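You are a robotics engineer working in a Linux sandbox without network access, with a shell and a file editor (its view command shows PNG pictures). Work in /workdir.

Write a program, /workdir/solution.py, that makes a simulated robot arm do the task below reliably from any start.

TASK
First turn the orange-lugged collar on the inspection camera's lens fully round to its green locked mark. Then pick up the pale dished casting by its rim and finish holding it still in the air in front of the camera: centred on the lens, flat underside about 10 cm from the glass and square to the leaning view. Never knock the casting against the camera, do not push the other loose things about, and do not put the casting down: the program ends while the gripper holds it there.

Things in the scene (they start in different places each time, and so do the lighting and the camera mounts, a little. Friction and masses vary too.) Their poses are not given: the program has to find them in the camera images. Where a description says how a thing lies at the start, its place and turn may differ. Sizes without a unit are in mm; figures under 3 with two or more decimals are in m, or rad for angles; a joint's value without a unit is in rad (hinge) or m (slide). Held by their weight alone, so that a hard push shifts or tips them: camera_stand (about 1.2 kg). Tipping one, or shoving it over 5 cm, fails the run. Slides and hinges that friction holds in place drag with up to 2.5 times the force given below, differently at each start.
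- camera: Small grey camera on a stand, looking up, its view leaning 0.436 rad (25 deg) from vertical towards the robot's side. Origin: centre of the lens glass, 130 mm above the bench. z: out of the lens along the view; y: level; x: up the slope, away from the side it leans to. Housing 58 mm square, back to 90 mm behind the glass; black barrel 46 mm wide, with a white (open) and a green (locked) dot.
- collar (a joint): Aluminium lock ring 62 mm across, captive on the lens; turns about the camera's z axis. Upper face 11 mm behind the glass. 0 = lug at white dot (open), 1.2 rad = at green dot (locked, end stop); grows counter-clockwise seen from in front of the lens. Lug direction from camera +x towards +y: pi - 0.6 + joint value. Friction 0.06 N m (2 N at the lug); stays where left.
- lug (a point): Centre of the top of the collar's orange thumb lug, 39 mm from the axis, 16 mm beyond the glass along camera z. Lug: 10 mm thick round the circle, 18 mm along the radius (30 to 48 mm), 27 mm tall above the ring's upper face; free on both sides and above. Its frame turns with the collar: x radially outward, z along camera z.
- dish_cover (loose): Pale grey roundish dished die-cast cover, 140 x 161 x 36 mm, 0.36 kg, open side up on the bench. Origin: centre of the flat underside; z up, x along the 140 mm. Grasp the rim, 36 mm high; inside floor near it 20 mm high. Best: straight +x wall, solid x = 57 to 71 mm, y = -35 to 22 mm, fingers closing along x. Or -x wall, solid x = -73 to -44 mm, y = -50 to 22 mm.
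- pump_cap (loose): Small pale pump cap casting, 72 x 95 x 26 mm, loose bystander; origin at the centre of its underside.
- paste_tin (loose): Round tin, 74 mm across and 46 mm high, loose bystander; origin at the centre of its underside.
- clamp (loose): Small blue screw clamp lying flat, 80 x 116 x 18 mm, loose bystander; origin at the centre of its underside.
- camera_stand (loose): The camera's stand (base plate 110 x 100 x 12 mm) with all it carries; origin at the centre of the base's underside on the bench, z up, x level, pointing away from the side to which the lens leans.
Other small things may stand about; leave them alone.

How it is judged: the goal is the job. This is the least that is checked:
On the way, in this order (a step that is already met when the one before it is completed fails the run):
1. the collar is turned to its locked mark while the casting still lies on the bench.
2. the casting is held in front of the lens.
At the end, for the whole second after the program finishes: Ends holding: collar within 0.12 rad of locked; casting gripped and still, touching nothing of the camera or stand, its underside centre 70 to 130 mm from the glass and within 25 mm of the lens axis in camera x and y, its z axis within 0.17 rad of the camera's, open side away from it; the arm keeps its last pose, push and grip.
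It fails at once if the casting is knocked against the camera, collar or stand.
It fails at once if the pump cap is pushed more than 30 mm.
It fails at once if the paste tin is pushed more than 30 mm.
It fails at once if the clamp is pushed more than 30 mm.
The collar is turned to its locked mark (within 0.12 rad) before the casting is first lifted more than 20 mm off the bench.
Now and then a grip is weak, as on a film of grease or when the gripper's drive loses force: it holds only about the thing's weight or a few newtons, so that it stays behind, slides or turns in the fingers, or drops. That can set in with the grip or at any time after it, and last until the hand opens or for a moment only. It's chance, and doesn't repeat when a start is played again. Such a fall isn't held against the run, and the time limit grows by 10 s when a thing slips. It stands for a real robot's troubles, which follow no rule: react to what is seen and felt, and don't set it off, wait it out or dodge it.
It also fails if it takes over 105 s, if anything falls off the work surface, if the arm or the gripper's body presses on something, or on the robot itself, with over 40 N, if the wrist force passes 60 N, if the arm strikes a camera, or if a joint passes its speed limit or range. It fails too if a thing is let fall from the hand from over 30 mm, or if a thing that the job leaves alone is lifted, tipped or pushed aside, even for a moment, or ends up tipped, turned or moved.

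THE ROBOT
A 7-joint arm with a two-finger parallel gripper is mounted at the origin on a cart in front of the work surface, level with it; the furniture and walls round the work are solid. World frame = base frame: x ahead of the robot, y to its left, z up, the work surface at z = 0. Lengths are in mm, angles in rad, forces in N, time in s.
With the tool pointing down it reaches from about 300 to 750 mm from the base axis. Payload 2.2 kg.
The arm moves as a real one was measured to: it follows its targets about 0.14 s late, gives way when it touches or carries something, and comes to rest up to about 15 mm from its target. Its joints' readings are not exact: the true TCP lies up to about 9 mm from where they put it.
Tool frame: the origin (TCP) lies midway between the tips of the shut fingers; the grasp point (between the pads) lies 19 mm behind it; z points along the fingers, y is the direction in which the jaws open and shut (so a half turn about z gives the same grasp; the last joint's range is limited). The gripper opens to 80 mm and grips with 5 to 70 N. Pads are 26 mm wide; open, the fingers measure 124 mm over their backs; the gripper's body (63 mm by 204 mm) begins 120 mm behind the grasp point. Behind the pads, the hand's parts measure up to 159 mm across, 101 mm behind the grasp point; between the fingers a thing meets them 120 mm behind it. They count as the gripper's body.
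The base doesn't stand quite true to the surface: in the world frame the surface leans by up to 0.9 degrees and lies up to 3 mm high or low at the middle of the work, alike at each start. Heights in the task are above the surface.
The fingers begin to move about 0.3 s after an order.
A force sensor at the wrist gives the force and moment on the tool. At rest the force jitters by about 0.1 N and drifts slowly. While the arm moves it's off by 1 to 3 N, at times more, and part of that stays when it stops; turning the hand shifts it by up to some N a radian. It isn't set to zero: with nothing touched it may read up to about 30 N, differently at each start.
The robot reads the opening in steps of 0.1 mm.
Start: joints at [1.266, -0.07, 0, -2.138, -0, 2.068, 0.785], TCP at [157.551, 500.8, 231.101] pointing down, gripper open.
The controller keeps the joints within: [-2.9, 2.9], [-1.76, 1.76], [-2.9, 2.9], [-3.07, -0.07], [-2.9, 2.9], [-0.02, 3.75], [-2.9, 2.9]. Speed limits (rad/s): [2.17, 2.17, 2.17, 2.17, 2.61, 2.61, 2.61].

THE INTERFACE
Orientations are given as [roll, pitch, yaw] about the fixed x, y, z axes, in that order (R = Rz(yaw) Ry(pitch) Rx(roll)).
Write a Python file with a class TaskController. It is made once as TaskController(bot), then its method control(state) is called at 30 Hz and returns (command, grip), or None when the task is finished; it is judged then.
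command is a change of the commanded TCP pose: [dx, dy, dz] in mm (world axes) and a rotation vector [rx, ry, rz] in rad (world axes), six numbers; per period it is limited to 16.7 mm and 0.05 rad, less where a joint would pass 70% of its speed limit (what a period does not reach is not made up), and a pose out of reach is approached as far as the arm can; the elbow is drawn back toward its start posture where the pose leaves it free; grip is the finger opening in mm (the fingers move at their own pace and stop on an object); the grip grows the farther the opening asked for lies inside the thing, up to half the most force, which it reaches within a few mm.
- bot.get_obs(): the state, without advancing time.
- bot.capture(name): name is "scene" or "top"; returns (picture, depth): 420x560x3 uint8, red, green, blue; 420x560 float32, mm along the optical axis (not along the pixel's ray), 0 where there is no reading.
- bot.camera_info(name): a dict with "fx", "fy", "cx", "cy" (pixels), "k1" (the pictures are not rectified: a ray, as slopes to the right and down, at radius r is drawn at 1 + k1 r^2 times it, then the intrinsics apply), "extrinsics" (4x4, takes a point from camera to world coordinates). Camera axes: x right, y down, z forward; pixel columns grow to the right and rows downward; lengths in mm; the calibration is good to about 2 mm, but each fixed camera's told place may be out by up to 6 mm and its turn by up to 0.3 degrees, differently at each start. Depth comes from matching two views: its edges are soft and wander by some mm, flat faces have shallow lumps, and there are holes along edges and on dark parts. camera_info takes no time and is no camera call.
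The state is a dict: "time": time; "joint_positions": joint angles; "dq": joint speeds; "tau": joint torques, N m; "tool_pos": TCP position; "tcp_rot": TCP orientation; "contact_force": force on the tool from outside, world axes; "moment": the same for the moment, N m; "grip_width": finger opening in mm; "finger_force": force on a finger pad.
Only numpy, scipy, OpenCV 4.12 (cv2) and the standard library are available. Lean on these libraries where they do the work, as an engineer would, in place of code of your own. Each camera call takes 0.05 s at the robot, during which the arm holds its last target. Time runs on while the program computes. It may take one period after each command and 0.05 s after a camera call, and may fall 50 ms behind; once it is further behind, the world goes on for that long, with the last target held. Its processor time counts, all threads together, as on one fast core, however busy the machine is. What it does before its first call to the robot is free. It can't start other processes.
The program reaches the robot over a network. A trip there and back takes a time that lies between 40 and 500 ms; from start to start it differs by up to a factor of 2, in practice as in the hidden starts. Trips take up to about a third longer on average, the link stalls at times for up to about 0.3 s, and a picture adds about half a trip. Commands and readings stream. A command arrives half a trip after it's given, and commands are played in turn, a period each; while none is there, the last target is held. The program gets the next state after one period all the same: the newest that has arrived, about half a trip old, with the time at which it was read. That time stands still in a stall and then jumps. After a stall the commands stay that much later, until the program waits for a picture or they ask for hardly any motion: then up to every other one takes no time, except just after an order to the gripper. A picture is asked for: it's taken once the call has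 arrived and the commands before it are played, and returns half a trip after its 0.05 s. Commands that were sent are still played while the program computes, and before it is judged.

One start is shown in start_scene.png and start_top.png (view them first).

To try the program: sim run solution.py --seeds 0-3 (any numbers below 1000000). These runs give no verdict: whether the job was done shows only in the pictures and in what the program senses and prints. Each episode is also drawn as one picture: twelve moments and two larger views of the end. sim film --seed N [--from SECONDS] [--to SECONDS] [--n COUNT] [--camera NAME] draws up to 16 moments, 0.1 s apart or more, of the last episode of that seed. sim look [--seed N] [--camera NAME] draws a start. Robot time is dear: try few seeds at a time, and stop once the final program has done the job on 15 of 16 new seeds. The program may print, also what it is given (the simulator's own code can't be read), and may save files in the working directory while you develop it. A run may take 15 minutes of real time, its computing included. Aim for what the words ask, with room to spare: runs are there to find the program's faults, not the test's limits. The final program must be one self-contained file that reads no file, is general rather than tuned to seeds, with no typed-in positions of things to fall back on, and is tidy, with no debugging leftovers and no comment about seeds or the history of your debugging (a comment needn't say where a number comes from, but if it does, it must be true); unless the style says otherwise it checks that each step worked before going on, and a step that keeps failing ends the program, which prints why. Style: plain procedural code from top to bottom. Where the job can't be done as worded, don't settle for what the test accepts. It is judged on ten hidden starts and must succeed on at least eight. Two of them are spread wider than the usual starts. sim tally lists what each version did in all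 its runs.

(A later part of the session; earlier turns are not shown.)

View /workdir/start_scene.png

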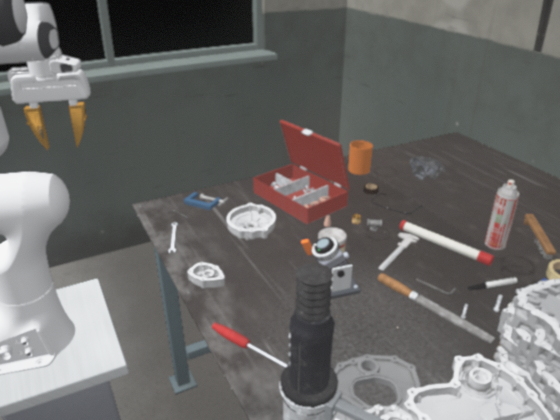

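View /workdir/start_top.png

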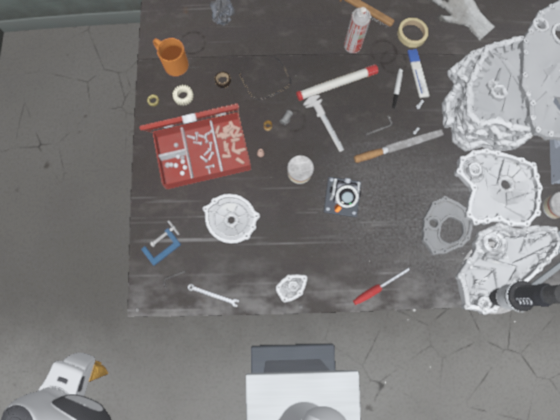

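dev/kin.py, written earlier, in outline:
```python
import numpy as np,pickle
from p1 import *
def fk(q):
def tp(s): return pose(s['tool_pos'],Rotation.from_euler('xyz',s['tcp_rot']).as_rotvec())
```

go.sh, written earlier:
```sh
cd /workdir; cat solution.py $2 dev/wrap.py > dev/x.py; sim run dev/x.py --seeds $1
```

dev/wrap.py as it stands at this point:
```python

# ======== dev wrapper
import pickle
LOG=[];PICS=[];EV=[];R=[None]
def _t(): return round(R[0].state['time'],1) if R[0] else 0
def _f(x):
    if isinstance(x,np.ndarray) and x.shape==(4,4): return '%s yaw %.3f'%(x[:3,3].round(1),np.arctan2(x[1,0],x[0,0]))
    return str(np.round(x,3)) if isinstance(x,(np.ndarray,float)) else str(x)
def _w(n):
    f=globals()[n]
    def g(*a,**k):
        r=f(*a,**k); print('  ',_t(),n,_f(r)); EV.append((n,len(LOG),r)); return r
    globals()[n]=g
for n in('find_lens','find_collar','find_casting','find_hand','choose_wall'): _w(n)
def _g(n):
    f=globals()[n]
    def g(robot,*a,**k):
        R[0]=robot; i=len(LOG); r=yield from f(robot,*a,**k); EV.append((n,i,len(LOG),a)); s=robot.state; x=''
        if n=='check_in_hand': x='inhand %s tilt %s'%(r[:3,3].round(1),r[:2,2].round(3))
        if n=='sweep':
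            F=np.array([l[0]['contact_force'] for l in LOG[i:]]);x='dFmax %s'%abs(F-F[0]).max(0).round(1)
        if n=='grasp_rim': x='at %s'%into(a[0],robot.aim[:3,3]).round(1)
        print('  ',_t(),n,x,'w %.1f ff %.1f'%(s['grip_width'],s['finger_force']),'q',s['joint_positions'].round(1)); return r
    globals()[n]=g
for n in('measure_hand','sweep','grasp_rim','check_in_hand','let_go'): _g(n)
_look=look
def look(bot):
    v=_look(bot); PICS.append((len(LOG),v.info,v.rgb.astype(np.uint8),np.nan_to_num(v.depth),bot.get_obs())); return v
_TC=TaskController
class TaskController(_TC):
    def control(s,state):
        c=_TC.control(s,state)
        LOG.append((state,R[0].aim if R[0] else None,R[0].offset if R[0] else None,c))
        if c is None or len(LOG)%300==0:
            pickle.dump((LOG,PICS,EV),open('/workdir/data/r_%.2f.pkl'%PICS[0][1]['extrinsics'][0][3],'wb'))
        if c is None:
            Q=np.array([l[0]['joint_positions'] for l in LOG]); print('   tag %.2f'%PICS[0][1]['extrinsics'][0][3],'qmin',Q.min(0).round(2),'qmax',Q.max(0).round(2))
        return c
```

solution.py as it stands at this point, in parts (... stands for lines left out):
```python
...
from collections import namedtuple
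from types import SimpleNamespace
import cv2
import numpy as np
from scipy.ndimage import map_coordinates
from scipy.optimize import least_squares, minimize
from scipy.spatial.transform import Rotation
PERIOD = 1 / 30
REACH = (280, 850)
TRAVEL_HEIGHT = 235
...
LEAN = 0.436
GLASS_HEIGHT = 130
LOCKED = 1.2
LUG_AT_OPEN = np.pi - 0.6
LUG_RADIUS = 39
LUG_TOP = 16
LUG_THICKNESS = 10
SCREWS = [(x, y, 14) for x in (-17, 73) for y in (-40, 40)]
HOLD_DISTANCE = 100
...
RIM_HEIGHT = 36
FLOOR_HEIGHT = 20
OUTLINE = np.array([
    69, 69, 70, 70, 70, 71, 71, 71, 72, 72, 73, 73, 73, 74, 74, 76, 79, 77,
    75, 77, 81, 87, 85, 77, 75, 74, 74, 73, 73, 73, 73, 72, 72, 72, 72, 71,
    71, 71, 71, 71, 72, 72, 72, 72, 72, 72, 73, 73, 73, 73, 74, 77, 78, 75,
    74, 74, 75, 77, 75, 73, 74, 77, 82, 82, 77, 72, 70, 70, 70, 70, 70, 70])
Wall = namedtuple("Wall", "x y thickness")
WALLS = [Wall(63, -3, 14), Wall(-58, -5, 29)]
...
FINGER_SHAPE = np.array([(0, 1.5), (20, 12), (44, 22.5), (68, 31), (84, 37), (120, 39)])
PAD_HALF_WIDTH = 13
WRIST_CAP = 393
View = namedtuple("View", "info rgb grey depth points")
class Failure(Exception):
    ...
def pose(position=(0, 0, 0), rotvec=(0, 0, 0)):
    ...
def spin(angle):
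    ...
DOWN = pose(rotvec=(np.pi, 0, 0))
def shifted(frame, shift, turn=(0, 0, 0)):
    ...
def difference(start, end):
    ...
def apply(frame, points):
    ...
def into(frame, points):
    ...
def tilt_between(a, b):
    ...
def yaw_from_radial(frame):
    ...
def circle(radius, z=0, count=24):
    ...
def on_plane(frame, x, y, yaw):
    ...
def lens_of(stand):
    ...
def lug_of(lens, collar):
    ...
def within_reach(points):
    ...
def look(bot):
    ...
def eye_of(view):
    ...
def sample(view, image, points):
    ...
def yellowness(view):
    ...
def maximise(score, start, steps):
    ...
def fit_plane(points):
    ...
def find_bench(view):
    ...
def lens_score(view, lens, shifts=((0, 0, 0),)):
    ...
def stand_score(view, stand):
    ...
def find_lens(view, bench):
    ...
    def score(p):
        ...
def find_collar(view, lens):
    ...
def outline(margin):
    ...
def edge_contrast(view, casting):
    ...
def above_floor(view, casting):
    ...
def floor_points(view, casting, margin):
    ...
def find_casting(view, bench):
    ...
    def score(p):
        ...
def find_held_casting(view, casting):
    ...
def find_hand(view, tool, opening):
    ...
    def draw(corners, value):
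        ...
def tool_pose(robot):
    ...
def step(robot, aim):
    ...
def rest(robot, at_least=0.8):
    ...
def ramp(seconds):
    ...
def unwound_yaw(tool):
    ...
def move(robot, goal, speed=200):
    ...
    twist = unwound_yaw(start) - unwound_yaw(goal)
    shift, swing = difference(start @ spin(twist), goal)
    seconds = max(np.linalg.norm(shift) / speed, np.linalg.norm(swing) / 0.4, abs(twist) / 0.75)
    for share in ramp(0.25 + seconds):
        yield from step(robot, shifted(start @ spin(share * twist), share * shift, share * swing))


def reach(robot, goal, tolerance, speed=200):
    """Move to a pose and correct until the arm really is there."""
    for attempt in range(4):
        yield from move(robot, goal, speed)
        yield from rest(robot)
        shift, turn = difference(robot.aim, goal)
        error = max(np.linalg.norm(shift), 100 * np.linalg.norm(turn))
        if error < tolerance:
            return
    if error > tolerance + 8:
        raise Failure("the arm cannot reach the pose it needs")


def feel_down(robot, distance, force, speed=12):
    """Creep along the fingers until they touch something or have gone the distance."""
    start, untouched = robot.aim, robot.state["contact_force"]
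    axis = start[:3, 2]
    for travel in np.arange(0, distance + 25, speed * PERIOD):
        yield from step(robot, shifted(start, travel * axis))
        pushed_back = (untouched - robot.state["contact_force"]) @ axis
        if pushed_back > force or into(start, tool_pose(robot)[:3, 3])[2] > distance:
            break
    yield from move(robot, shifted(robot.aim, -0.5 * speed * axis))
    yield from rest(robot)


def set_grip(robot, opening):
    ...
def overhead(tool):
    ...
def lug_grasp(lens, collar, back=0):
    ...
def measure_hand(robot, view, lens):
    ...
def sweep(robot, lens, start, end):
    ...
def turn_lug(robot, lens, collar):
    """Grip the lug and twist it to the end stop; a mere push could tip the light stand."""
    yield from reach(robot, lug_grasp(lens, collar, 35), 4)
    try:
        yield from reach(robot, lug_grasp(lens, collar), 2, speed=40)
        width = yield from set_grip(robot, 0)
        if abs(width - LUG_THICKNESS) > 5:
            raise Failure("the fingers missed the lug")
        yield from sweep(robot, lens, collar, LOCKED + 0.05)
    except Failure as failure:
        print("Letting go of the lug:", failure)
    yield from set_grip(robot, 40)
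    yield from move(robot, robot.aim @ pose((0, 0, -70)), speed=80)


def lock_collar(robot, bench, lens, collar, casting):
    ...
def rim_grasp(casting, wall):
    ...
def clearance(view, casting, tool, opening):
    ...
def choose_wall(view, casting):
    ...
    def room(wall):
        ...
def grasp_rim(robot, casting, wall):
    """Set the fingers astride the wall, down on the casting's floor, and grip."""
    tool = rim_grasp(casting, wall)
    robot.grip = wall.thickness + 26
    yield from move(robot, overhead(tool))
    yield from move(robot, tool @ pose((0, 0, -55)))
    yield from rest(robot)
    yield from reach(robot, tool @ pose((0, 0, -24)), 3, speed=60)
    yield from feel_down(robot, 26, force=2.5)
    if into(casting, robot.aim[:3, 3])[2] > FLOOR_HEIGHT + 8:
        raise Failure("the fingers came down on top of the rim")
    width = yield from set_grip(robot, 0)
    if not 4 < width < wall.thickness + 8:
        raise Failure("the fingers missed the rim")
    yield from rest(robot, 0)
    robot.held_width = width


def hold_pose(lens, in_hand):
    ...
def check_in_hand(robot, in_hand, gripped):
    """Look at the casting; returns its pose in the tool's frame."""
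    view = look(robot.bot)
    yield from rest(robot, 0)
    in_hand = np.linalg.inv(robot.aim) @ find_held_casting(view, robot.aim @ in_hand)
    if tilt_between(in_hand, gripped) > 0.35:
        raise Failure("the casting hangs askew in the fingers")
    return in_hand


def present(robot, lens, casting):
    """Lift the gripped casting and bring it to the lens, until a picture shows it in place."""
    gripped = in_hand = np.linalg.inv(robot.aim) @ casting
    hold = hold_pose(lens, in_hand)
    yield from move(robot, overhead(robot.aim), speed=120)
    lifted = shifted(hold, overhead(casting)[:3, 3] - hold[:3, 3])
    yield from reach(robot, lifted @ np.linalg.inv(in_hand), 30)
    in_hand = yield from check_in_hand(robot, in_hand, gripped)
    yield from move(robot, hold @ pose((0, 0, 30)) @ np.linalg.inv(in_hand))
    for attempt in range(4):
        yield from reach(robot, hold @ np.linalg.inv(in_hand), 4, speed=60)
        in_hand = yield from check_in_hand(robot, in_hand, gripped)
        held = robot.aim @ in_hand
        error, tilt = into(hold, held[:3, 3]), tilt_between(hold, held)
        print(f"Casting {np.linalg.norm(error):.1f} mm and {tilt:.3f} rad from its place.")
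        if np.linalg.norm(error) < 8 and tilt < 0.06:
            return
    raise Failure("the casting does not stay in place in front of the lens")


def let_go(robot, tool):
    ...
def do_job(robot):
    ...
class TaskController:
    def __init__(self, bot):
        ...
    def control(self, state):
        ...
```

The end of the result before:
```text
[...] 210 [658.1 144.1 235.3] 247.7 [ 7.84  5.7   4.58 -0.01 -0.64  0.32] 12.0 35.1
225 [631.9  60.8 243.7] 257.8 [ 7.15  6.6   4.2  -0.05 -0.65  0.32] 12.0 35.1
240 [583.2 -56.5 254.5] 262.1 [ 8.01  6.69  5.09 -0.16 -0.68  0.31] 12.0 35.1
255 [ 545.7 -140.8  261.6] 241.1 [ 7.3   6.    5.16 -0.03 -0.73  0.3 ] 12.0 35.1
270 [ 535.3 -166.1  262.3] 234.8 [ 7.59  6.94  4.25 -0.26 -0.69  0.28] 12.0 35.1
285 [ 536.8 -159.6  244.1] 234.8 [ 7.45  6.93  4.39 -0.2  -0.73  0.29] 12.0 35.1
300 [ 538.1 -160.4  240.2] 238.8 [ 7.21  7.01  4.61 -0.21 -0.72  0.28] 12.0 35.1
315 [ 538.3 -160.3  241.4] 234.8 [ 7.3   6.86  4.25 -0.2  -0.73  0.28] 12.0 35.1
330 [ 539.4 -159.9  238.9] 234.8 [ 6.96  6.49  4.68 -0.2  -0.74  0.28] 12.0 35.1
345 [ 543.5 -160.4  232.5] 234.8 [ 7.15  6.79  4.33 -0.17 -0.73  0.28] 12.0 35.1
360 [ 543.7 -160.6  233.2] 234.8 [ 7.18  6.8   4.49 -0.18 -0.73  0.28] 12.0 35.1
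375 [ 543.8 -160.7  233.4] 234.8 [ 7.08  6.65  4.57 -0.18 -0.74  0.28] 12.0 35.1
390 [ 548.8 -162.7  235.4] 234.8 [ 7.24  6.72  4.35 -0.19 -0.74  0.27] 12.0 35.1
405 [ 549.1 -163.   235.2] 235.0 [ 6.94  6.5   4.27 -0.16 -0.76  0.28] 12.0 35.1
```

```bash
cd /workdir; cat > dev/ed.py <<'E'
s=open('/workdir/solution.py').read()
def rep(a,b):
    global s
    assert s.count(a)==1,a
    s=s.replace(a,b)
def save(): open('/workdir/solution.py','w').write(s)
E
cd dev; python3 - <<'E'
from ed import *
rep('''def reach(robot, goal, tolerance, speed=200):
    """Move to a pose and correct until the arm really is there."""
    for attempt in range(4):
        yield from move(robot, goal, speed)
        yield from rest(robot)
''','''def reach(robot, goal, tolerance, speed=200, force_limit=np.inf):
    """Move to a pose and correct until the arm really is there."""
    untouched = robot.state["contact_force"]
    for attempt in range(4):
        yield from move(robot, goal, speed)
        yield from rest(robot)
        if np.linalg.norm(robot.state["contact_force"] - untouched) > force_limit:
            raise Failure("the hand has run into something")
''')
rep('''    yield from reach(robot, lug_grasp(lens, collar, 35), 4)
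    try:
        yield from reach(robot, lug_grasp(lens, collar), 2, speed=40)
''','''    grasp = lug_grasp(lens, collar)
    robot.grip = 60
    # Coming in from behind takes up the joints' slack in the direction of the turn.
    yield from reach(robot, shifted(lug_grasp(lens, collar, 35), -13 * lug_of(lens, collar)[:3, 1]), 8)
    try:
        yield from reach(robot, grasp, 1.5, speed=45, force_limit=6)
''')
rep('LOCKED + 0.05)','LOCKED + 0.09)')
rep('''    yield from move(robot, tool @ pose((0, 0, -55)))
    yield from rest(robot)
    yield from reach(robot, tool @ pose((0, 0, -24)), 3, speed=60)
    yield from feel_down(robot, 26, force=2.5)
''','''    yield from reach(robot, tool @ pose((0, 0, -45)), 20)
    yield from reach(robot, tool @ pose((0, 0, -20)), 5, speed=60, force_limit=6)
    yield from feel_down(robot, into(robot.aim, tool[:3, 3])[2] + 4, force=2.5)
''')
rep('def feel_down(robot, distance, force, speed=12)','def feel_down(robot, distance, force, speed=16)')
rep('''    if tilt_between(in_hand, gripped) > 0.35:
        raise Failure("the casting hangs askew in the fingers")
    return in_hand
''','''    askew = tilt_between(in_hand, gripped)
    if askew > 0.35:
        raise Failure("the casting hangs askew in the fingers")
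    if askew < 0.08:  # no more than the lumps in the depth picture can account for
        in_hand = shifted(in_hand, 0, np.cross(in_hand[:3, 2], gripped[:3, 2]))
    return in_hand
''')
rep('tilt < 0.06','tilt < 0.05')
save()
s=open('wrap.py').read()
s=s.replace("        if c is None or len","        if c is None: PICS.append((len(LOG),R[0].bot.camera_info('scene'),*R[0].bot.capture('scene'),state))\n        if c is None or len")
s=s.replace("'choose_wall'): _w(n)","'choose_wall','find_held_casting'): _w(n)").replace("print('  ',_t(),n,_f(r));","print('  ',_t(),n,_f(r)) if n!='find_held_casting' else print('     seen tilt',(r[:3,2]@R[0].aim[:3,:2]).round(3));")
open('wrap.py','w').write(s)
E
bash go.sh 0-4
```

```text
seed 0: ran (53.05 s, 0.41 s of it while the program computed)
  peaks (forces smoothed over 0.04 s; joint_speed as a share of its limit): {'wrist_N': 5.73, 'joint_speed': 0.48}
  printed:
       0 find_lens [595.1 215.6 133.1] yaw -0.348
       0 find_collar 0.061
       0 find_casting [712.8 -35.1   2.8] yaw 2.756
       5.4 find_hand [ 0.863  3.361 -3.063]
       5.4 measure_hand  w 40.0 ff 0.0 q [ 0.7  0.  -0.2 -2.3 -0.6  2.5 -1.1]
       21.4 sweep dFmax [1.  8.4 5. ] w 7.6 ff 35.0 q [ 0.5  0.1 -0.1 -2.3 -0.7  2.7 -1.7]
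       26.3 find_lens [591.4 212.  133.1] yaw -0.269
       26.3 find_collar 1.187
    Collar at 1.19 rad.
       26.3 choose_wall Wall(x=63, y=-3, thickness=14)
       38.5 grasp_rim at [62.4 -4.5 13.9] w 11.6 ff 31.6 q [-0.   0.6 -0.  -1.8  0.   2.4 -0.4]
         seen tilt [0.03  0.031]
       44.2 check_in_hand inhand [-9.8 60.2 18.6] tilt [0.005 0.006] w 11.4 ff 35.3 q [ 0.2  0.2 -0.1 -2.  -0.2  2.5  1. ]
         seen tilt [0.027 0.013]
       51.1 check_in_hand inhand [-10.1  63.4  19.6] tilt [0.005 0.006] w 11.4 ff 35.3 q [ 0.5 -0.   0.1 -2.2 -0.5  2.4  1.6]
    Casting 4.2 mm and 0.003 rad from its place.
    Done: the collar is locked and the casting is held in front of the lens.
       tag 368.33 qmin [-0.01 -0.44 -0.3  -2.66 -0.65  1.95 -1.81] qmax [ 1.27  0.58  0.17 -1.62  0.01  2.67  1.6 ]
seed 1: ran (54.76 s, 0.45 s of it while the program computed)
  peaks (forces smoothed over 0.04 s; joint_speed as a share of its limit): {'wrist_N': 4.91, 'joint_speed': 0.5}
  printed:
       0 find_lens [ 554.9 -120.9  125.1] yaw 0.308
       0 find_collar 0.142
       0 find_casting [555.6 169.8  -4.5] yaw -2.842
       7.3 find_hand [ -3.827  10.406 -12.051]
       7.3 measure_hand  w 40.0 ff 0.0 q [ 0.2 -0.3 -0.6 -2.6  0.3  2.7 -0.1]
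       21.1 sweep dFmax [5.9 4.  2.3] w 7.5 ff 35.1 q [-0.3  0.  -0.  -2.5  0.7  2.7 -1.2]
       26.5 find_lens [ 558.2 -120.3  125.1] yaw 0.382
       26.5 find_collar 1.178
    Collar at 1.18 rad.
       26.5 choose_wall Wall(x=63, y=-3, thickness=14)
       38.1 grasp_rim at [61.4 -2.2 13.2] w 12.0 ff 35.0 q [ 0.3  0.3  0.  -2.3 -0.   2.6 -0.8]
         seen tilt [0.027 0.034]
       45.0 check_in_hand inhand [-8.7 61.3 13.5] tilt [-0.004  0.008] w 12.0 ff 35.0 q [ 0.3 -0.2  0.1 -2.3  0.   2.6  1. ]
         seen tilt [-0.02   0.032]
       52.6 check_in_hand inhand [-5.2 60.7 17.1] tilt [-0.004  0.008] w 12.0 ff 35.0 q [-0.1 -0.3 -0.2 -2.5  0.3  2.5  0.2]
    Casting 6.2 mm and 0.009 rad from its place.
    Done: the collar is locked and the casting is held in front of the lens.
       tag 368.06 qmin [-0.37 -0.79 -0.72 -2.8  -0.34  2.06 -1.17] qmax [ 1.27  0.26  0.23 -2.14  0.72  2.79  1.03]
seed 2: ran (101.75 s, 1.24 s of it while the program computed)
  peaks (forces smoothed over 0.04 s; joint_speed as a share of its limit): {'wrist_N': 7.52, 'joint_speed': 0.47}
  printed:
       0 find_lens [573.6 257.  128.4] yaw -0.291
       0 find_collar 0.232
       0 find_casting [ 577.9 -104.9   -1.6] yaw 1.033
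       5.3 find_hand [ 0.626  5.48  -5.384]
       5.3 measure_hand  w 40.0 ff 0.0 q [ 0.8 -0.  -0.2 -2.3 -0.6  2.5 -1. ]
       19.3 sweep dFmax [3.8 3.5 4.8] w 7.7 ff 35.0 q [ 0.6  0.1 -0.1 -2.4 -0.7  2.7 -1.7]
       24.1 find_lens [573.5 253.4 128.4] yaw -0.228
       24.1 find_collar 1.186
    Collar at 1.19 rad.
       24.1 choose_wall Wall(x=63, y=-3, thickness=14)
       38.8 grasp_rim at [62.3 -5.2 16.7] w 11.6 ff 31.0 q [-0.1  0.5 -0.  -2.   0.   2.4  1.2]
    Trying again: the casting slipped in the fingers
       43.3 let_go  w 50.0 ff 0.0 q [-0.1  0.2 -0.  -1.9  0.   2.1  1.2]
       47.4 find_lens [573.5 253.4 128.4] yaw -0.227
       47.4 find_casting [ 573.9 -104.2   -1.6] yaw 0.981
       47.4 choose_wall Wall(x=63, y=-3, thickness=14)
       63.6 grasp_rim at [62.2 -5.6 15.9] w 13.0 ff 12.3 q [-0.1  0.5 -0.  -2.   0.   2.5  1.3]
    Trying again: the casting slipped in the fingers
       68.3 let_go  w 50.0 ff 0.0 q [-0.1  0.2 -0.  -1.9  0.   2.1  1.3]
       72.2 find_lens [573.5 253.4 128.4] yaw -0.227
       72.2 find_casting [ 575.1 -103.7   -1.6] yaw 0.951
       72.2 choose_wall Wall(x=63, y=-3, thickness=14)
       88.0 grasp_rim at [62.  -5.  16.5] w 11.4 ff 35.0 q [-0.1  0.5 -0.  -2.   0.   2.4  1.3]
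         seen tilt [0.003 0.04 ]
       93.2 check_in_hand inhand [-4.8 62.2 20.4] tilt [0.006 0.001] w 11.4 ff 35.3 q [-0.1 -0.2  0.  -2.5 -0.1  2.6  0.8]
         seen tilt [0.002 0.059]
       99.5 check_in_hand inhand [-7.4 62.7 19.6] tilt [0.006 0.001] w 11.4 ff 35.3 q [ 0.5 -0.   0.2 -2.2 -0.5  2.4  1.6]
    Casting 3.5 mm and 0.001 rad from its place.
    Done: the collar is locked and the casting is held in front of the lens.
       tag 354.59 qmin [-0.08 -0.45 -0.32 -2.71 -0.68  1.97 -1.76] qmax [ 1.27  0.49  0.49 -1.78  0.12  2.7   1.63]
seed 3: ran (97.58 s, 1.17 s of it while the program computed)
  peaks (forces smoothed over 0.04 s; joint_speed as a share of its limit): {'wrist_N': 7.19, 'joint_speed': 0.52}
  printed:
       0 find_lens [ 560.5 -220.8  131.9] yaw 0.060
       0 find_collar 0.447
       0 find_casting [ 5.364e+02  2.410e+02 -5.000e-01] yaw 1.264
       7.8 find_hand [ 0.703 -0.974 -2.641]
       7.8 measure_hand  w 40.0 ff 0.0 q [ 0.  -0.2 -0.5 -2.6  0.3  2.7  0. ]
       20.1 sweep dFmax [1.8 1.6 2.3] w 7.6 ff 35.1 q [-0.5  0.1  0.  -2.4  0.7  2.8 -1. ]
       25.4 find_lens [ 564.  -220.5  131.8] yaw 0.103
       25.4 find_collar 1.222
    Collar at 1.22 rad.
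       25.4 choose_wall Wall(x=63, y=-3, thickness=14)
       39.6 grasp_rim at [64.2 -4.2 19.1] w 11.4 ff 35.0 q [ 0.5  0.5  0.  -1.9 -0.   2.4  1.6]
    Trying again: the casting slipped in the fingers
       44.3 let_go  w 50.0 ff 0.0 q [ 0.5  0.3  0.  -1.8 -0.   2.1  1.6]
       47.8 find_lens [ 564.  -220.5  131.8] yaw 0.103
       47.8 find_casting [ 5.324e+02  2.346e+02 -5.000e-01] yaw 1.234
       47.8 choose_wall Wall(x=63, y=-3, thickness=14)
       60.8 grasp_rim at [65.6 -2.3 17.6] w 12.8 ff 14.5 q [ 0.5  0.5 -0.  -1.9  0.   2.4  1.6]
    Trying again: the casting slipped in the fingers
       65.6 let_go  w 50.0 ff 0.0 q [ 0.5  0.3 -0.  -1.8  0.   2.1  1.6]
       69.2 find_lens [ 564.  -220.5  131.8] yaw 0.103
       69.2 find_casting [ 5.325e+02  2.348e+02 -5.000e-01] yaw 1.202
       69.2 choose_wall Wall(x=63, y=-3, thickness=14)
       83.0 grasp_rim at [65.  -3.8 17.9] w 11.5 ff 35.0 q [ 0.5  0.5 -0.  -1.9  0.   2.4  1.6]
         seen tilt [0.034 0.028]
       88.3 check_in_hand inhand [-5.  63.  18.6] tilt [ 0.003 -0.009] w 11.5 ff 35.2 q [ 0.5 -0.1  0.  -2.2 -0.3  2.5  1.7]
         seen tilt [-0.019  0.041]
       95.4 check_in_hand inhand [ 0.8 60.2 19.7] tilt [ 0.003 -0.009] w 11.5 ff 35.2 q [-0.1 -0.3 -0.3 -2.5  0.2  2.6  0.4]
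    Casting 4.7 mm and 0.005 rad from its place.
    Done: the collar is locked and the casting is held in front of the lens.
       tag 369.80 qmin [-0.52 -0.83 -0.72 -2.81 -0.42  1.95 -1.  ] qmax [ 1.27  0.53  0.54 -1.7   0.67  2.85  1.7 ]
seed 4: ran (54.88 s, 0.44 s of it while the program computed)
  peaks (forces smoothed over 0.04 s; joint_speed as a share of its limit): {'wrist_N': 8.08, 'joint_speed': 0.46}
  printed:
       0 find_lens [509.6 198.6 122.8] yaw -0.306
       0 find_collar 0.433
       0 find_casting [564.6 -67.9  -7.1] yaw -2.867
       7.0 find_hand [ -6.294   7.049 -12.214]
       7.0 measure_hand  w 40.0 ff 0.0 q [ 0.6 -0.2 -0.  -2.6 -0.6  2.5 -1. ]
       19.0 sweep dFmax [6.5 4.  5.1] w 7.6 ff 35.1 q [ 0.4 -0.1  0.  -2.6 -0.8  2.8 -1.6]
       23.6 find_lens [512.8 197.3 122.8] yaw -0.190
       23.6 find_collar 1.165
    Collar at 1.16 rad.
       23.6 choose_wall Wall(x=63, y=-3, thickness=14)
       39.1 grasp_rim at [60.7 -0.8 14.8] w 12.0 ff 35.0 q [-0.2  0.3  0.  -2.3 -0.   2.6  1.9]
         seen tilt [ 0.003 -0.013]
       45.2 check_in_hand inhand [  8.1 -63.1  18. ] tilt [ 0.013 -0.008] w 12.1 ff 35.0 q [-0.1 -0.2 -0.1 -2.4 -0.   2.6  0.5]
         seen tilt [ 0.021 -0.008]
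       52.6 check_in_hand inhand [  6.1 -62.6  17.1] tilt [ 0.013 -0.008] w 12.1 ff 35.0 q [ 0.2 -0.5  0.2 -2.7 -0.2  2.6  1.2]
    Casting 1.4 mm and 0.011 rad from its place.
    Done: the collar is locked and the casting is held in front of the lens.
       tag 369.92 qmin [-0.35 -0.74 -0.29 -2.92 -0.76  2.03 -1.81] qmax [ 1.27  0.26  0.34 -2.14  0.03  2.76  1.93]
seed 0 drawn, picture: /workdir/pics/film_17_0.png
seed 1 drawn, picture: /workdir/pics/film_17_1.png
seed 2 drawn, picture: /workdir/pics/film_17_2.png
seed 3 drawn, picture: /workdir/pics/film_17_3.png
seed 4 drawn, picture: /workdir/pics/film_17_4.png
5 run
```

```bash
cd /workdir/dev; cat > a3.py <<'E'
import sys,pickle; sys.path.insert(0,'..')
from solution import *
from kin import tp
import solution; sys.modules["program"]=solution
np.set_printoptions(suppress=True,linewidth=200)
w=lambda s:np.r_[s['contact_force']@tp(s)[:3,:3],s['moment']@tp(s)[:3,:3]]
for tag in sys.argv[1:]:
  LOG,PICS,EV=pickle.load(open(f'../data/r_{tag}.pkl','rb'))
  for e in EV:
   if e[0]=='grasp_rim':
    i=e[2]; print(tag)
    for k in range(i-25,i+62,4):
        s,aim,off,c=LOG[k]; d=w(s)-w(LOG[i-140][0]); print(k-i,round(s['time'],2),into(e[3][0],s['tool_pos']+off).round(1),d.round(2),round(s['grip_width'],1),round(s['finger_force'],1))
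E
python3 a3.py 354.59 369.80; sim film --seed 2 --from 37.5 --to 42 --n 12
```

```text
354.59
-25 37.92 [62.2 -4.4 17.4] [-0.62  2.02 -4.89 -0.64 -0.14  0.  ] 36.0 2.1
-21 38.08 [61.  -4.8 17.3] [ 0.28  0.14 -0.34 -0.06  0.01  0.  ] 21.8 0.1
-17 38.16 [61.6 -4.6 16.7] [ 0.39  1.08 -2.82 -0.53  0.14 -0.13] 13.5 10.1
-13 38.3 [62.3 -5.2 16.7] [-0.34  0.61 -2.19 -0.23 -0.09  0.03] 12.0 35.0
-9 38.45 [62.3 -5.2 16.7] [ 0.21  0.41 -1.29 -0.1   0.05 -0.03] 11.6 31.0
-5 38.59 [62.3 -5.2 16.7] [ 0.3   0.33 -1.33 -0.12  0.05 -0.03] 11.6 31.0
-1 38.73 [62.3 -5.2 16.7] [ 0.15  0.28 -1.36 -0.12  0.07 -0.04] 11.6 31.0
3 38.86 [62.3 -5.2 16.7] [ 0.1   0.36 -1.28 -0.11  0.05 -0.03] 11.6 31.0
7 39.0 [62.3 -5.2 16.7] [ 0.18  0.35 -1.33 -0.12  0.05 -0.04] 11.6 31.0
11 39.13 [62.3 -5.2 16.7] [ 0.26  0.32 -1.29 -0.11  0.06 -0.03] 11.6 31.0
15 39.23 [62.3 -5.2 16.7] [ 0.27  0.31 -1.39 -0.12  0.06 -0.03] 11.6 31.0
19 39.41 [62.3 -5.2 16.7] [ 0.22  0.39 -1.3  -0.11  0.05 -0.03] 11.6 31.0
23 39.53 [62.4 -5.3 16.9] [ 0.21  0.41  1.98 -0.18  0.07 -0.03] 11.6 31.0
27 39.67 [62.4 -5.4 19.4] [ 0.44  0.52  2.85 -0.09  0.02 -0.02] 11.6 31.0
31 39.78 [62.4 -5.3 23.9] [ 0.33  0.05  2.7  -0.11  0.04 -0.02] 11.3 30.9
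35 39.94 [62.8 -5.2 39. ] [-0.64  0.58  0.51 -0.18 -0.05 -0.03] 4.7 0.0
39 40.08 [64.4 -6.5 60.9] [-0.41  0.74 -0.53 -0.02 -0.    0.  ] 0.5 0.0
43 40.2 [64.7 -6.8 83. ] [ 0.17  0.5  -0.24 -0.02 -0.01  0.01] 0.5 0.0
47 40.31 [ 64.7  -6.3 101.2] [-0.61 -1.    0.47 -0.02 -0.01  0.01] 0.5 0.0
51 40.4 [ 64.6  -5.8 116.3] [ 0.81 -0.32  0.41 -0.02 -0.02  0.  ] 0.5 0.0
55 40.6 [ 64.7  -5.7 138.8] [-0.06  0.15 -0.8  -0.04 -0.03  0.01] 0.5 0.0
59 40.73 [ 64.5  -5.3 140. ] [-0.24  0.1  -0.19 -0.05 -0.05  0.01] 0.5 0.0
354.59
-25 62.77 [62.8 -3.7 16. ] [-1.58  1.82 -7.29 -0.74 -0.54  0.02] 39.3 3.4
-21 62.9 [60.6 -4.9 16. ] [-0.98  2.25 -6.81 -0.92 -0.33 -0.01] 28.4 3.2
-17 63.02 [61.3 -5.9 16.1] [ 0.38 -1.72 -1.13  0.39  0.1  -0.01] 16.1 2.4
-13 63.16 [62.2 -5.6 15.9] [ 0.18 -0.04 -2.28 -0.04  0.11 -0.05] 12.8 14.2
-9 63.29 [62.2 -5.6 15.9] [ 0.12 -0.16 -2.19 -0.04  0.12 -0.06] 13.0 12.3
-5 63.37 [62.2 -5.6 15.9] [ 0.18 -0.2  -2.22 -0.03  0.12 -0.05] 13.0 12.3
-1 63.57 [62.2 -5.6 15.9] [ 0.25 -0.22 -2.24 -0.03  0.11 -0.05] 13.0 12.3
3 63.7 [62.2 -5.6 15.9] [ 0.29 -0.26 -2.33 -0.04  0.11 -0.05] 13.0 12.3
7 63.82 [62.2 -5.6 15.9] [ 0.22 -0.1  -2.14 -0.04  0.1  -0.05] 13.0 12.3
11 63.97 [62.2 -5.6 15.9] [ 0.2  -0.17 -2.26 -0.04  0.11 -0.06] 13.0 12.3
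15 64.1 [62.2 -5.6 15.9] [ 0.19 -0.11 -2.28 -0.04  0.11 -0.05] 13.0 12.3
19 64.23 [62.2 -5.6 15.9] [ 0.2  -0.11 -2.25 -0.04  0.12 -0.05] 13.0 12.3
23 64.35 [62.2 -5.6 15.9] [ 0.23 -0.03 -2.12 -0.04  0.13 -0.05] 13.0 12.3
27 64.47 [62.3 -5.7 16.4] [ 0.13  0.48  0.87 -0.14  0.03 -0.04] 13.0 12.1
31 64.63 [62.3 -5.3 22.4] [-0.2   0.02  1.84 -0.12 -0.   -0.04] 12.5 12.3
35 64.76 [62.4 -5.1 35.4] [-0.19 -0.18  0.22 -0.02 -0.06  0.  ] 6.3 0.0
39 64.84 [63.2 -5.8 48. ] [-0.25 -0.57 -0.11 -0.   -0.01 -0.  ] 1.1 0.0
43 64.97 [64.2 -6.3 69.5] [ 0.18 -0.34  0.11  0.   -0.01 -0.01] 0.5 0.0
47 65.15 [ 64.5  -5.7 101.2] [-0.63  0.67  0.6  -0.01 -0.01 -0.01] 0.5 0.0
51 65.29 [ 64.6  -5.1 124.2] [ 0.07  0.01 -0.79 -0.01 -0.01 -0.  ] 0.5 0.0
55 65.4 [ 64.7  -5.1 135.2] [-0.43  0.48 -1.46 -0.01  0.01 -0.  ] 0.5 0.0
59 65.53 [ 64.6  -4.9 137.7] [-0.08  0.27  0.59 -0.02 -0.   -0.01] 0.5 0.0
354.59
-25 87.17 [62.8 -3.6 16.5] [-0.8   0.34 -5.22 -0.27 -0.35  0.03] 40.0 2.5
-21 87.28 [62.7 -3.7 16.5] [-1.19  1.54 -5.26 -0.73 -0.39  0.03] 38.9 2.4
-17 87.38 [61.1 -4.6 16.5] [-0.6   2.29 -4.84 -0.8  -0.25  0.01] 30.0 2.3
-13 87.54 [61.7 -5.3 16.6] [ 0.5  -0.75  0.15  0.24  0.08  0.01] 14.3 0.8
-9 87.68 [62.  -5.  16.5] [ 0.84  0.39 -0.72 -0.06  0.18 -0.07] 11.4 35.0
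-5 87.83 [62.  -5.  16.5] [ 0.78  0.32 -0.82 -0.06  0.18 -0.07] 11.4 35.0
-1 87.97 [62.  -5.  16.5] [ 0.83  0.34 -0.8  -0.06  0.18 -0.08] 11.4 35.0
3 88.09 [62.  -5.  16.5] [ 0.75  0.32 -0.74 -0.07  0.18 -0.06] 11.4 35.0
7 88.23 [62.  -5.  16.5] [ 0.84  0.37 -0.8  -0.05  0.19 -0.08] 11.4 35.0
11 88.33 [62.  -5.  16.5] [ 0.82  0.33 -0.82 -0.06  0.19 -0.06] 11.4 35.0
15 88.49 [62.  -5.  16.5] [ 0.92  0.37 -0.77 -0.06  0.19 -0.06] 11.4 35.0
19 88.59 [62.  -5.  16.5] [ 0.9   0.41 -0.84 -0.07  0.18 -0.07] 11.4 35.0
23 88.72 [62.  -5.1 16.6] [ 0.81  0.24  1.54 -0.02  0.2  -0.07] 11.4 35.0
27 88.9 [62.1 -5.1 20. ] [ 0.29  1.11  3.76  0.07  0.05 -0.03] 11.4 35.0
31 89.03 [62.4 -4.2 28.6] [-0.06  0.58  4.77  0.26  0.02 -0.  ] 11.4 35.3
35 89.15 [63.2 -3.9 42.6] [-0.38 -0.42  3.44  0.29  0.02  0.01] 11.4 35.3
39 89.3 [63.7 -3.9 60.4] [ 0.06 -0.17  4.72  0.27  0.03  0.01] 11.4 35.3
43 89.39 [63.8 -3.7 72.6] [-0.45  0.34  5.46  0.27  0.03  0.02] 11.4 35.3
47 89.54 [64.1 -3.6 96.1] [-0.04  0.07  4.96  0.28  0.04 -0.  ] 11.4 35.3
51 89.7 [ 64.3  -3.5 123.2] [1.1  0.07 3.73 0.26 0.06 0.  ] 11.4 35.3
55 89.83 [ 64.4  -3.1 145.5] [0.59 0.4  3.63 0.26 0.05 0.  ] 11.4 35.3
59 89.97 [ 64.3  -2.8 165.8] [0.52 0.28 3.   0.24 0.03 0.  ] 11.4 35.3
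369.80
-25 38.75 [62.8 -3.8 19.2] [-0.94  2.07 -5.84 -0.73 -0.2   0.02] 34.5 2.9
-21 38.96 [64.  -4.3 19.1] [-0.52 -0.99 -1.15  0.25  0.04 -0.  ] 14.3 0.6
-17 39.0 [64.2 -4.2 19.1] [ 0.23  0.12 -1.89  0.    0.15 -0.04] 12.0 34.9
-13 39.13 [64.2 -4.2 19.1] [ 0.07 -0.   -1.3  -0.03  0.03 -0.01] 11.5 35.3
-9 39.3 [64.2 -4.2 19.1] [ 0.19 -0.02 -1.28  0.01  0.05 -0.02] 11.4 35.0
-5 39.45 [64.2 -4.2 19.1] [ 0.08 -0.02 -1.31 -0.    0.05 -0.02] 11.4 35.0
-1 39.62 [64.2 -4.2 19.1] [ 0.02 -0.04 -1.37  0.01  0.05 -0.01] 11.4 35.0
3 39.73 [64.2 -4.2 19.1] [ 0.   -0.03 -1.36  0.01  0.05 -0.01] 11.4 35.0
7 39.86 [64.2 -4.2 19.1] [ 0.04 -0.02 -1.38  0.01  0.04 -0.02] 11.4 35.0
11 39.96 [64.2 -4.2 19.1] [-0.03  0.01 -1.36  0.03  0.04 -0.02] 11.4 35.0
15 40.11 [64.2 -4.2 19.1] [ 0.07 -0.06 -1.42  0.03  0.03 -0.01] 11.4 35.0
19 40.2 [64.2 -4.2 19.1] [-0.06  0.07 -1.41  0.03  0.03  0.  ] 11.4 35.0
23 40.42 [64.3 -4.2 19.2] [ 0.02  0.03  0.94  0.06  0.07 -0.01] 11.4 35.0
27 40.52 [64.2 -4.5 20.3] [-0.31  0.43  1.99 -0.03  0.01 -0.  ] 11.4 35.0
31 40.65 [63.6 -4.5 27.1] [-0.95  0.57  3.17  0.06 -0.01 -0.01] 11.3 35.0
35 40.76 [63.6 -4.6 38.3] [-0.63  0.46  1.69 -0.03  0.01  0.  ] 9.9 34.9
39 40.96 [65.1 -5.4 66.8] [ 0.28 -0.   -0.48 -0.   -0.03  0.01] 0.5 0.0
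43 41.01 [65.  -5.5 75. ] [-0.42 -0.21 -0.3  -0.01 -0.02  0.  ] 0.5 0.0
47 41.14 [64.5 -5.4 97.5] [ 0.25  0.18 -0.55 -0.01 -0.01  0.  ] 0.5 0.0
51 41.35 [ 63.6  -5.  132.5] [ 0.71  1.06 -0.6  -0.01 -0.02  0.01] 0.5 0.0
55 41.48 [ 63.7  -4.9 149.3] [-0.29  0.97 -1.9  -0.02 -0.02  0.01] 0.5 0.0
59 41.62 [ 63.6  -4.6 154.6] [-0.07 -0.21 -0.82 -0.02 -0.03  0.  ] 0.5 0.0
369.80
-25 59.96 [64.4 -1.2 17.6] [-1.27  0.94 -6.8  -0.52 -0.37  0.01] 40.0 3.4
-21 60.1 [63.9 -1.7 17.6] [-0.6   1.58 -6.71 -0.75 -0.19 -0.01] 34.5 3.4
-17 60.23 [64.5 -3.  17.9] [ 0.03 -0.91 -0.84  0.11  0.08 -0.03] 21.9 4.3
-13 60.38 [65.6 -2.3 17.6] [ 0.55 -0.48 -1.3   0.08  0.09 -0.04] 12.5 17.5
-9 60.51 [65.6 -2.3 17.6] [ 0.25 -0.17 -1.8   0.02  0.04 -0.05] 12.8 14.5
-5 60.63 [65.6 -2.3 17.6] [ 0.28 -0.31 -1.79  0.03  0.04 -0.04] 12.8 14.5
-1 60.73 [65.6 -2.3 17.6] [ 0.24 -0.33 -1.77  0.02  0.04 -0.04] 12.8 14.5
3 60.89 [65.6 -2.3 17.6] [ 0.3  -0.28 -1.84  0.03  0.05 -0.05] 12.8 14.5
7 60.94 [65.6 -2.3 17.6] [ 0.26 -0.18 -1.88  0.    0.04 -0.04] 12.8 14.5
11 61.07 [65.6 -2.3 17.6] [ 0.26 -0.19 -1.86  0.02  0.04 -0.05] 12.8 14.5
15 61.29 [65.6 -2.3 17.6] [ 0.21 -0.14 -1.9   0.01  0.04 -0.05] 12.8 14.5
19 61.35 [65.6 -2.3 17.6] [ 0.24 -0.17 -1.87  0.01  0.05 -0.04] 12.8 14.5
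23 61.52 [65.6 -2.3 17.6] [ 0.33 -0.19 -1.99  0.    0.05 -0.06] 12.8 14.5
27 61.66 [65.7 -2.4 17.9] [ 0.18  0.06  0.68 -0.13  0.04 -0.03] 12.8 14.4
31 61.8 [65.8 -2.8 19.1] [ 0.1  -0.1   1.89 -0.04  0.05 -0.02] 12.7 14.5
35 61.96 [65.6 -2.4 26.9] [ 0.6   0.55  2.46 -0.13  0.01 -0.02] 12.0 14.5
39 62.09 [66.2 -2.5 42.9] [ 0.23 -0.06  0.89 -0.02 -0.01 -0.01] 3.0 0.0
43 62.2 [67.4 -2.9 61.1] [ 1.15  0.02  0.26 -0.01  0.   -0.01] 0.5 0.0
47 62.35 [68.  -2.5 87.9] [-0.39 -0.6   0.17 -0.02 -0.   -0.01] 0.5 0.0
51 62.48 [ 67.7  -1.8 110.8] [-0.23  0.04 -0.47 -0.03 -0.01 -0.01] 0.5 0.0
55 62.64 [ 67.2  -1.1 136.8] [ 0.3   0.09 -0.5  -0.05 -0.01 -0.  ] 0.5 0.0
59 62.72 [ 67.3  -1.  147.7] [ 0.42 -0.72 -0.33 -0.03 -0.   -0.01] 0.5 0.0
369.80
-25 82.16 [64.4 -2.7 17.9] [-1.17  0.73 -6.41 -0.42 -0.31  0.01] 40.0 3.1
-21 82.29 [64.3 -2.8 17.9] [-1.08  1.53 -5.76 -0.74 -0.25  0.  ] 38.4 2.8
-17 82.45 [63.9 -4.3 18.1] [ 0.29 -1.39 -2.5   0.17  0.04  0.  ] 24.3 4.3
-13 82.58 [65.  -3.7 17.9] [ 0.32  0.32 -2.2  -0.14  0.15 -0.08] 11.6 35.3
-9 82.72 [65.  -3.7 17.9] [-0.06 -0.16 -2.23  0.01 -0.01 -0.04] 11.5 35.0
-5 82.83 [65.  -3.8 17.9] [-0.04 -0.12 -2.13  0.    0.01 -0.05] 11.5 35.0
-1 82.97 [65.  -3.7 17.9] [-0.03 -0.07 -2.15  0.    0.01 -0.04] 11.5 35.0
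3 83.1 [65.  -3.8 17.9] [-0.   -0.08 -2.17  0.01 -0.   -0.03] 11.5 35.0
7 83.17 [65.  -3.8 17.9] [ 0.03 -0.11 -2.08  0.   -0.   -0.03] 11.5 35.0
11 83.38 [65.  -3.8 17.9] [-0.12 -0.1  -2.19  0.01  0.01 -0.04] 11.5 35.0
15 83.49 [65.  -3.8 17.9] [-0.03 -0.11 -2.1   0.    0.01 -0.03] 11.5 35.0
19 83.62 [65.  -3.8 17.9] [-0.09 -0.04 -2.1  -0.   -0.   -0.03] 11.5 35.0
23 83.75 [65.  -3.7 17.9] [-0.07 -0.06 -2.18 -0.   -0.   -0.03] 11.5 35.0
27 83.89 [65.1 -3.8 18.1] [ 0.17  0.21  1.44 -0.06  0.08 -0.04] 11.5 35.0
31 83.89 [65.1 -3.8 18.1] [ 0.17  0.21  1.44 -0.06  0.08 -0.04] 11.5 35.0
35 84.16 [64.9 -3.2 31.2] [ 0.14 -0.64  4.11  0.23 -0.   -0.  ] 11.5 35.2
39 84.28 [65.5 -2.9 45.9] [-0.1  -0.29  3.06  0.22 -0.01 -0.  ] 11.5 35.2
43 84.49 [65.6 -2.5 71.4] [ 0.73 -0.53  3.27  0.21  0.01  0.  ] 11.5 35.2
47 84.69 [65.6 -1.9 99.8] [ 0.73  0.26  3.75  0.22  0.02 -0.  ] 11.5 35.2
51 84.79 [ 65.8  -1.8 116.9] [ 0.31 -0.15  2.5   0.23  0.03 -0.01] 11.5 35.2
55 84.95 [ 65.8  -1.3 144.2] [ 0.32 -0.8   2.95  0.21  0.04 -0.  ] 11.5 35.2
59 85.06 [ 65.6  -0.9 161.4] [ 0.15  0.09  2.42  0.21  0.03 -0.  ] 11.5 35.2
picture: /workdir/dev/pics/part_0_2.png
```

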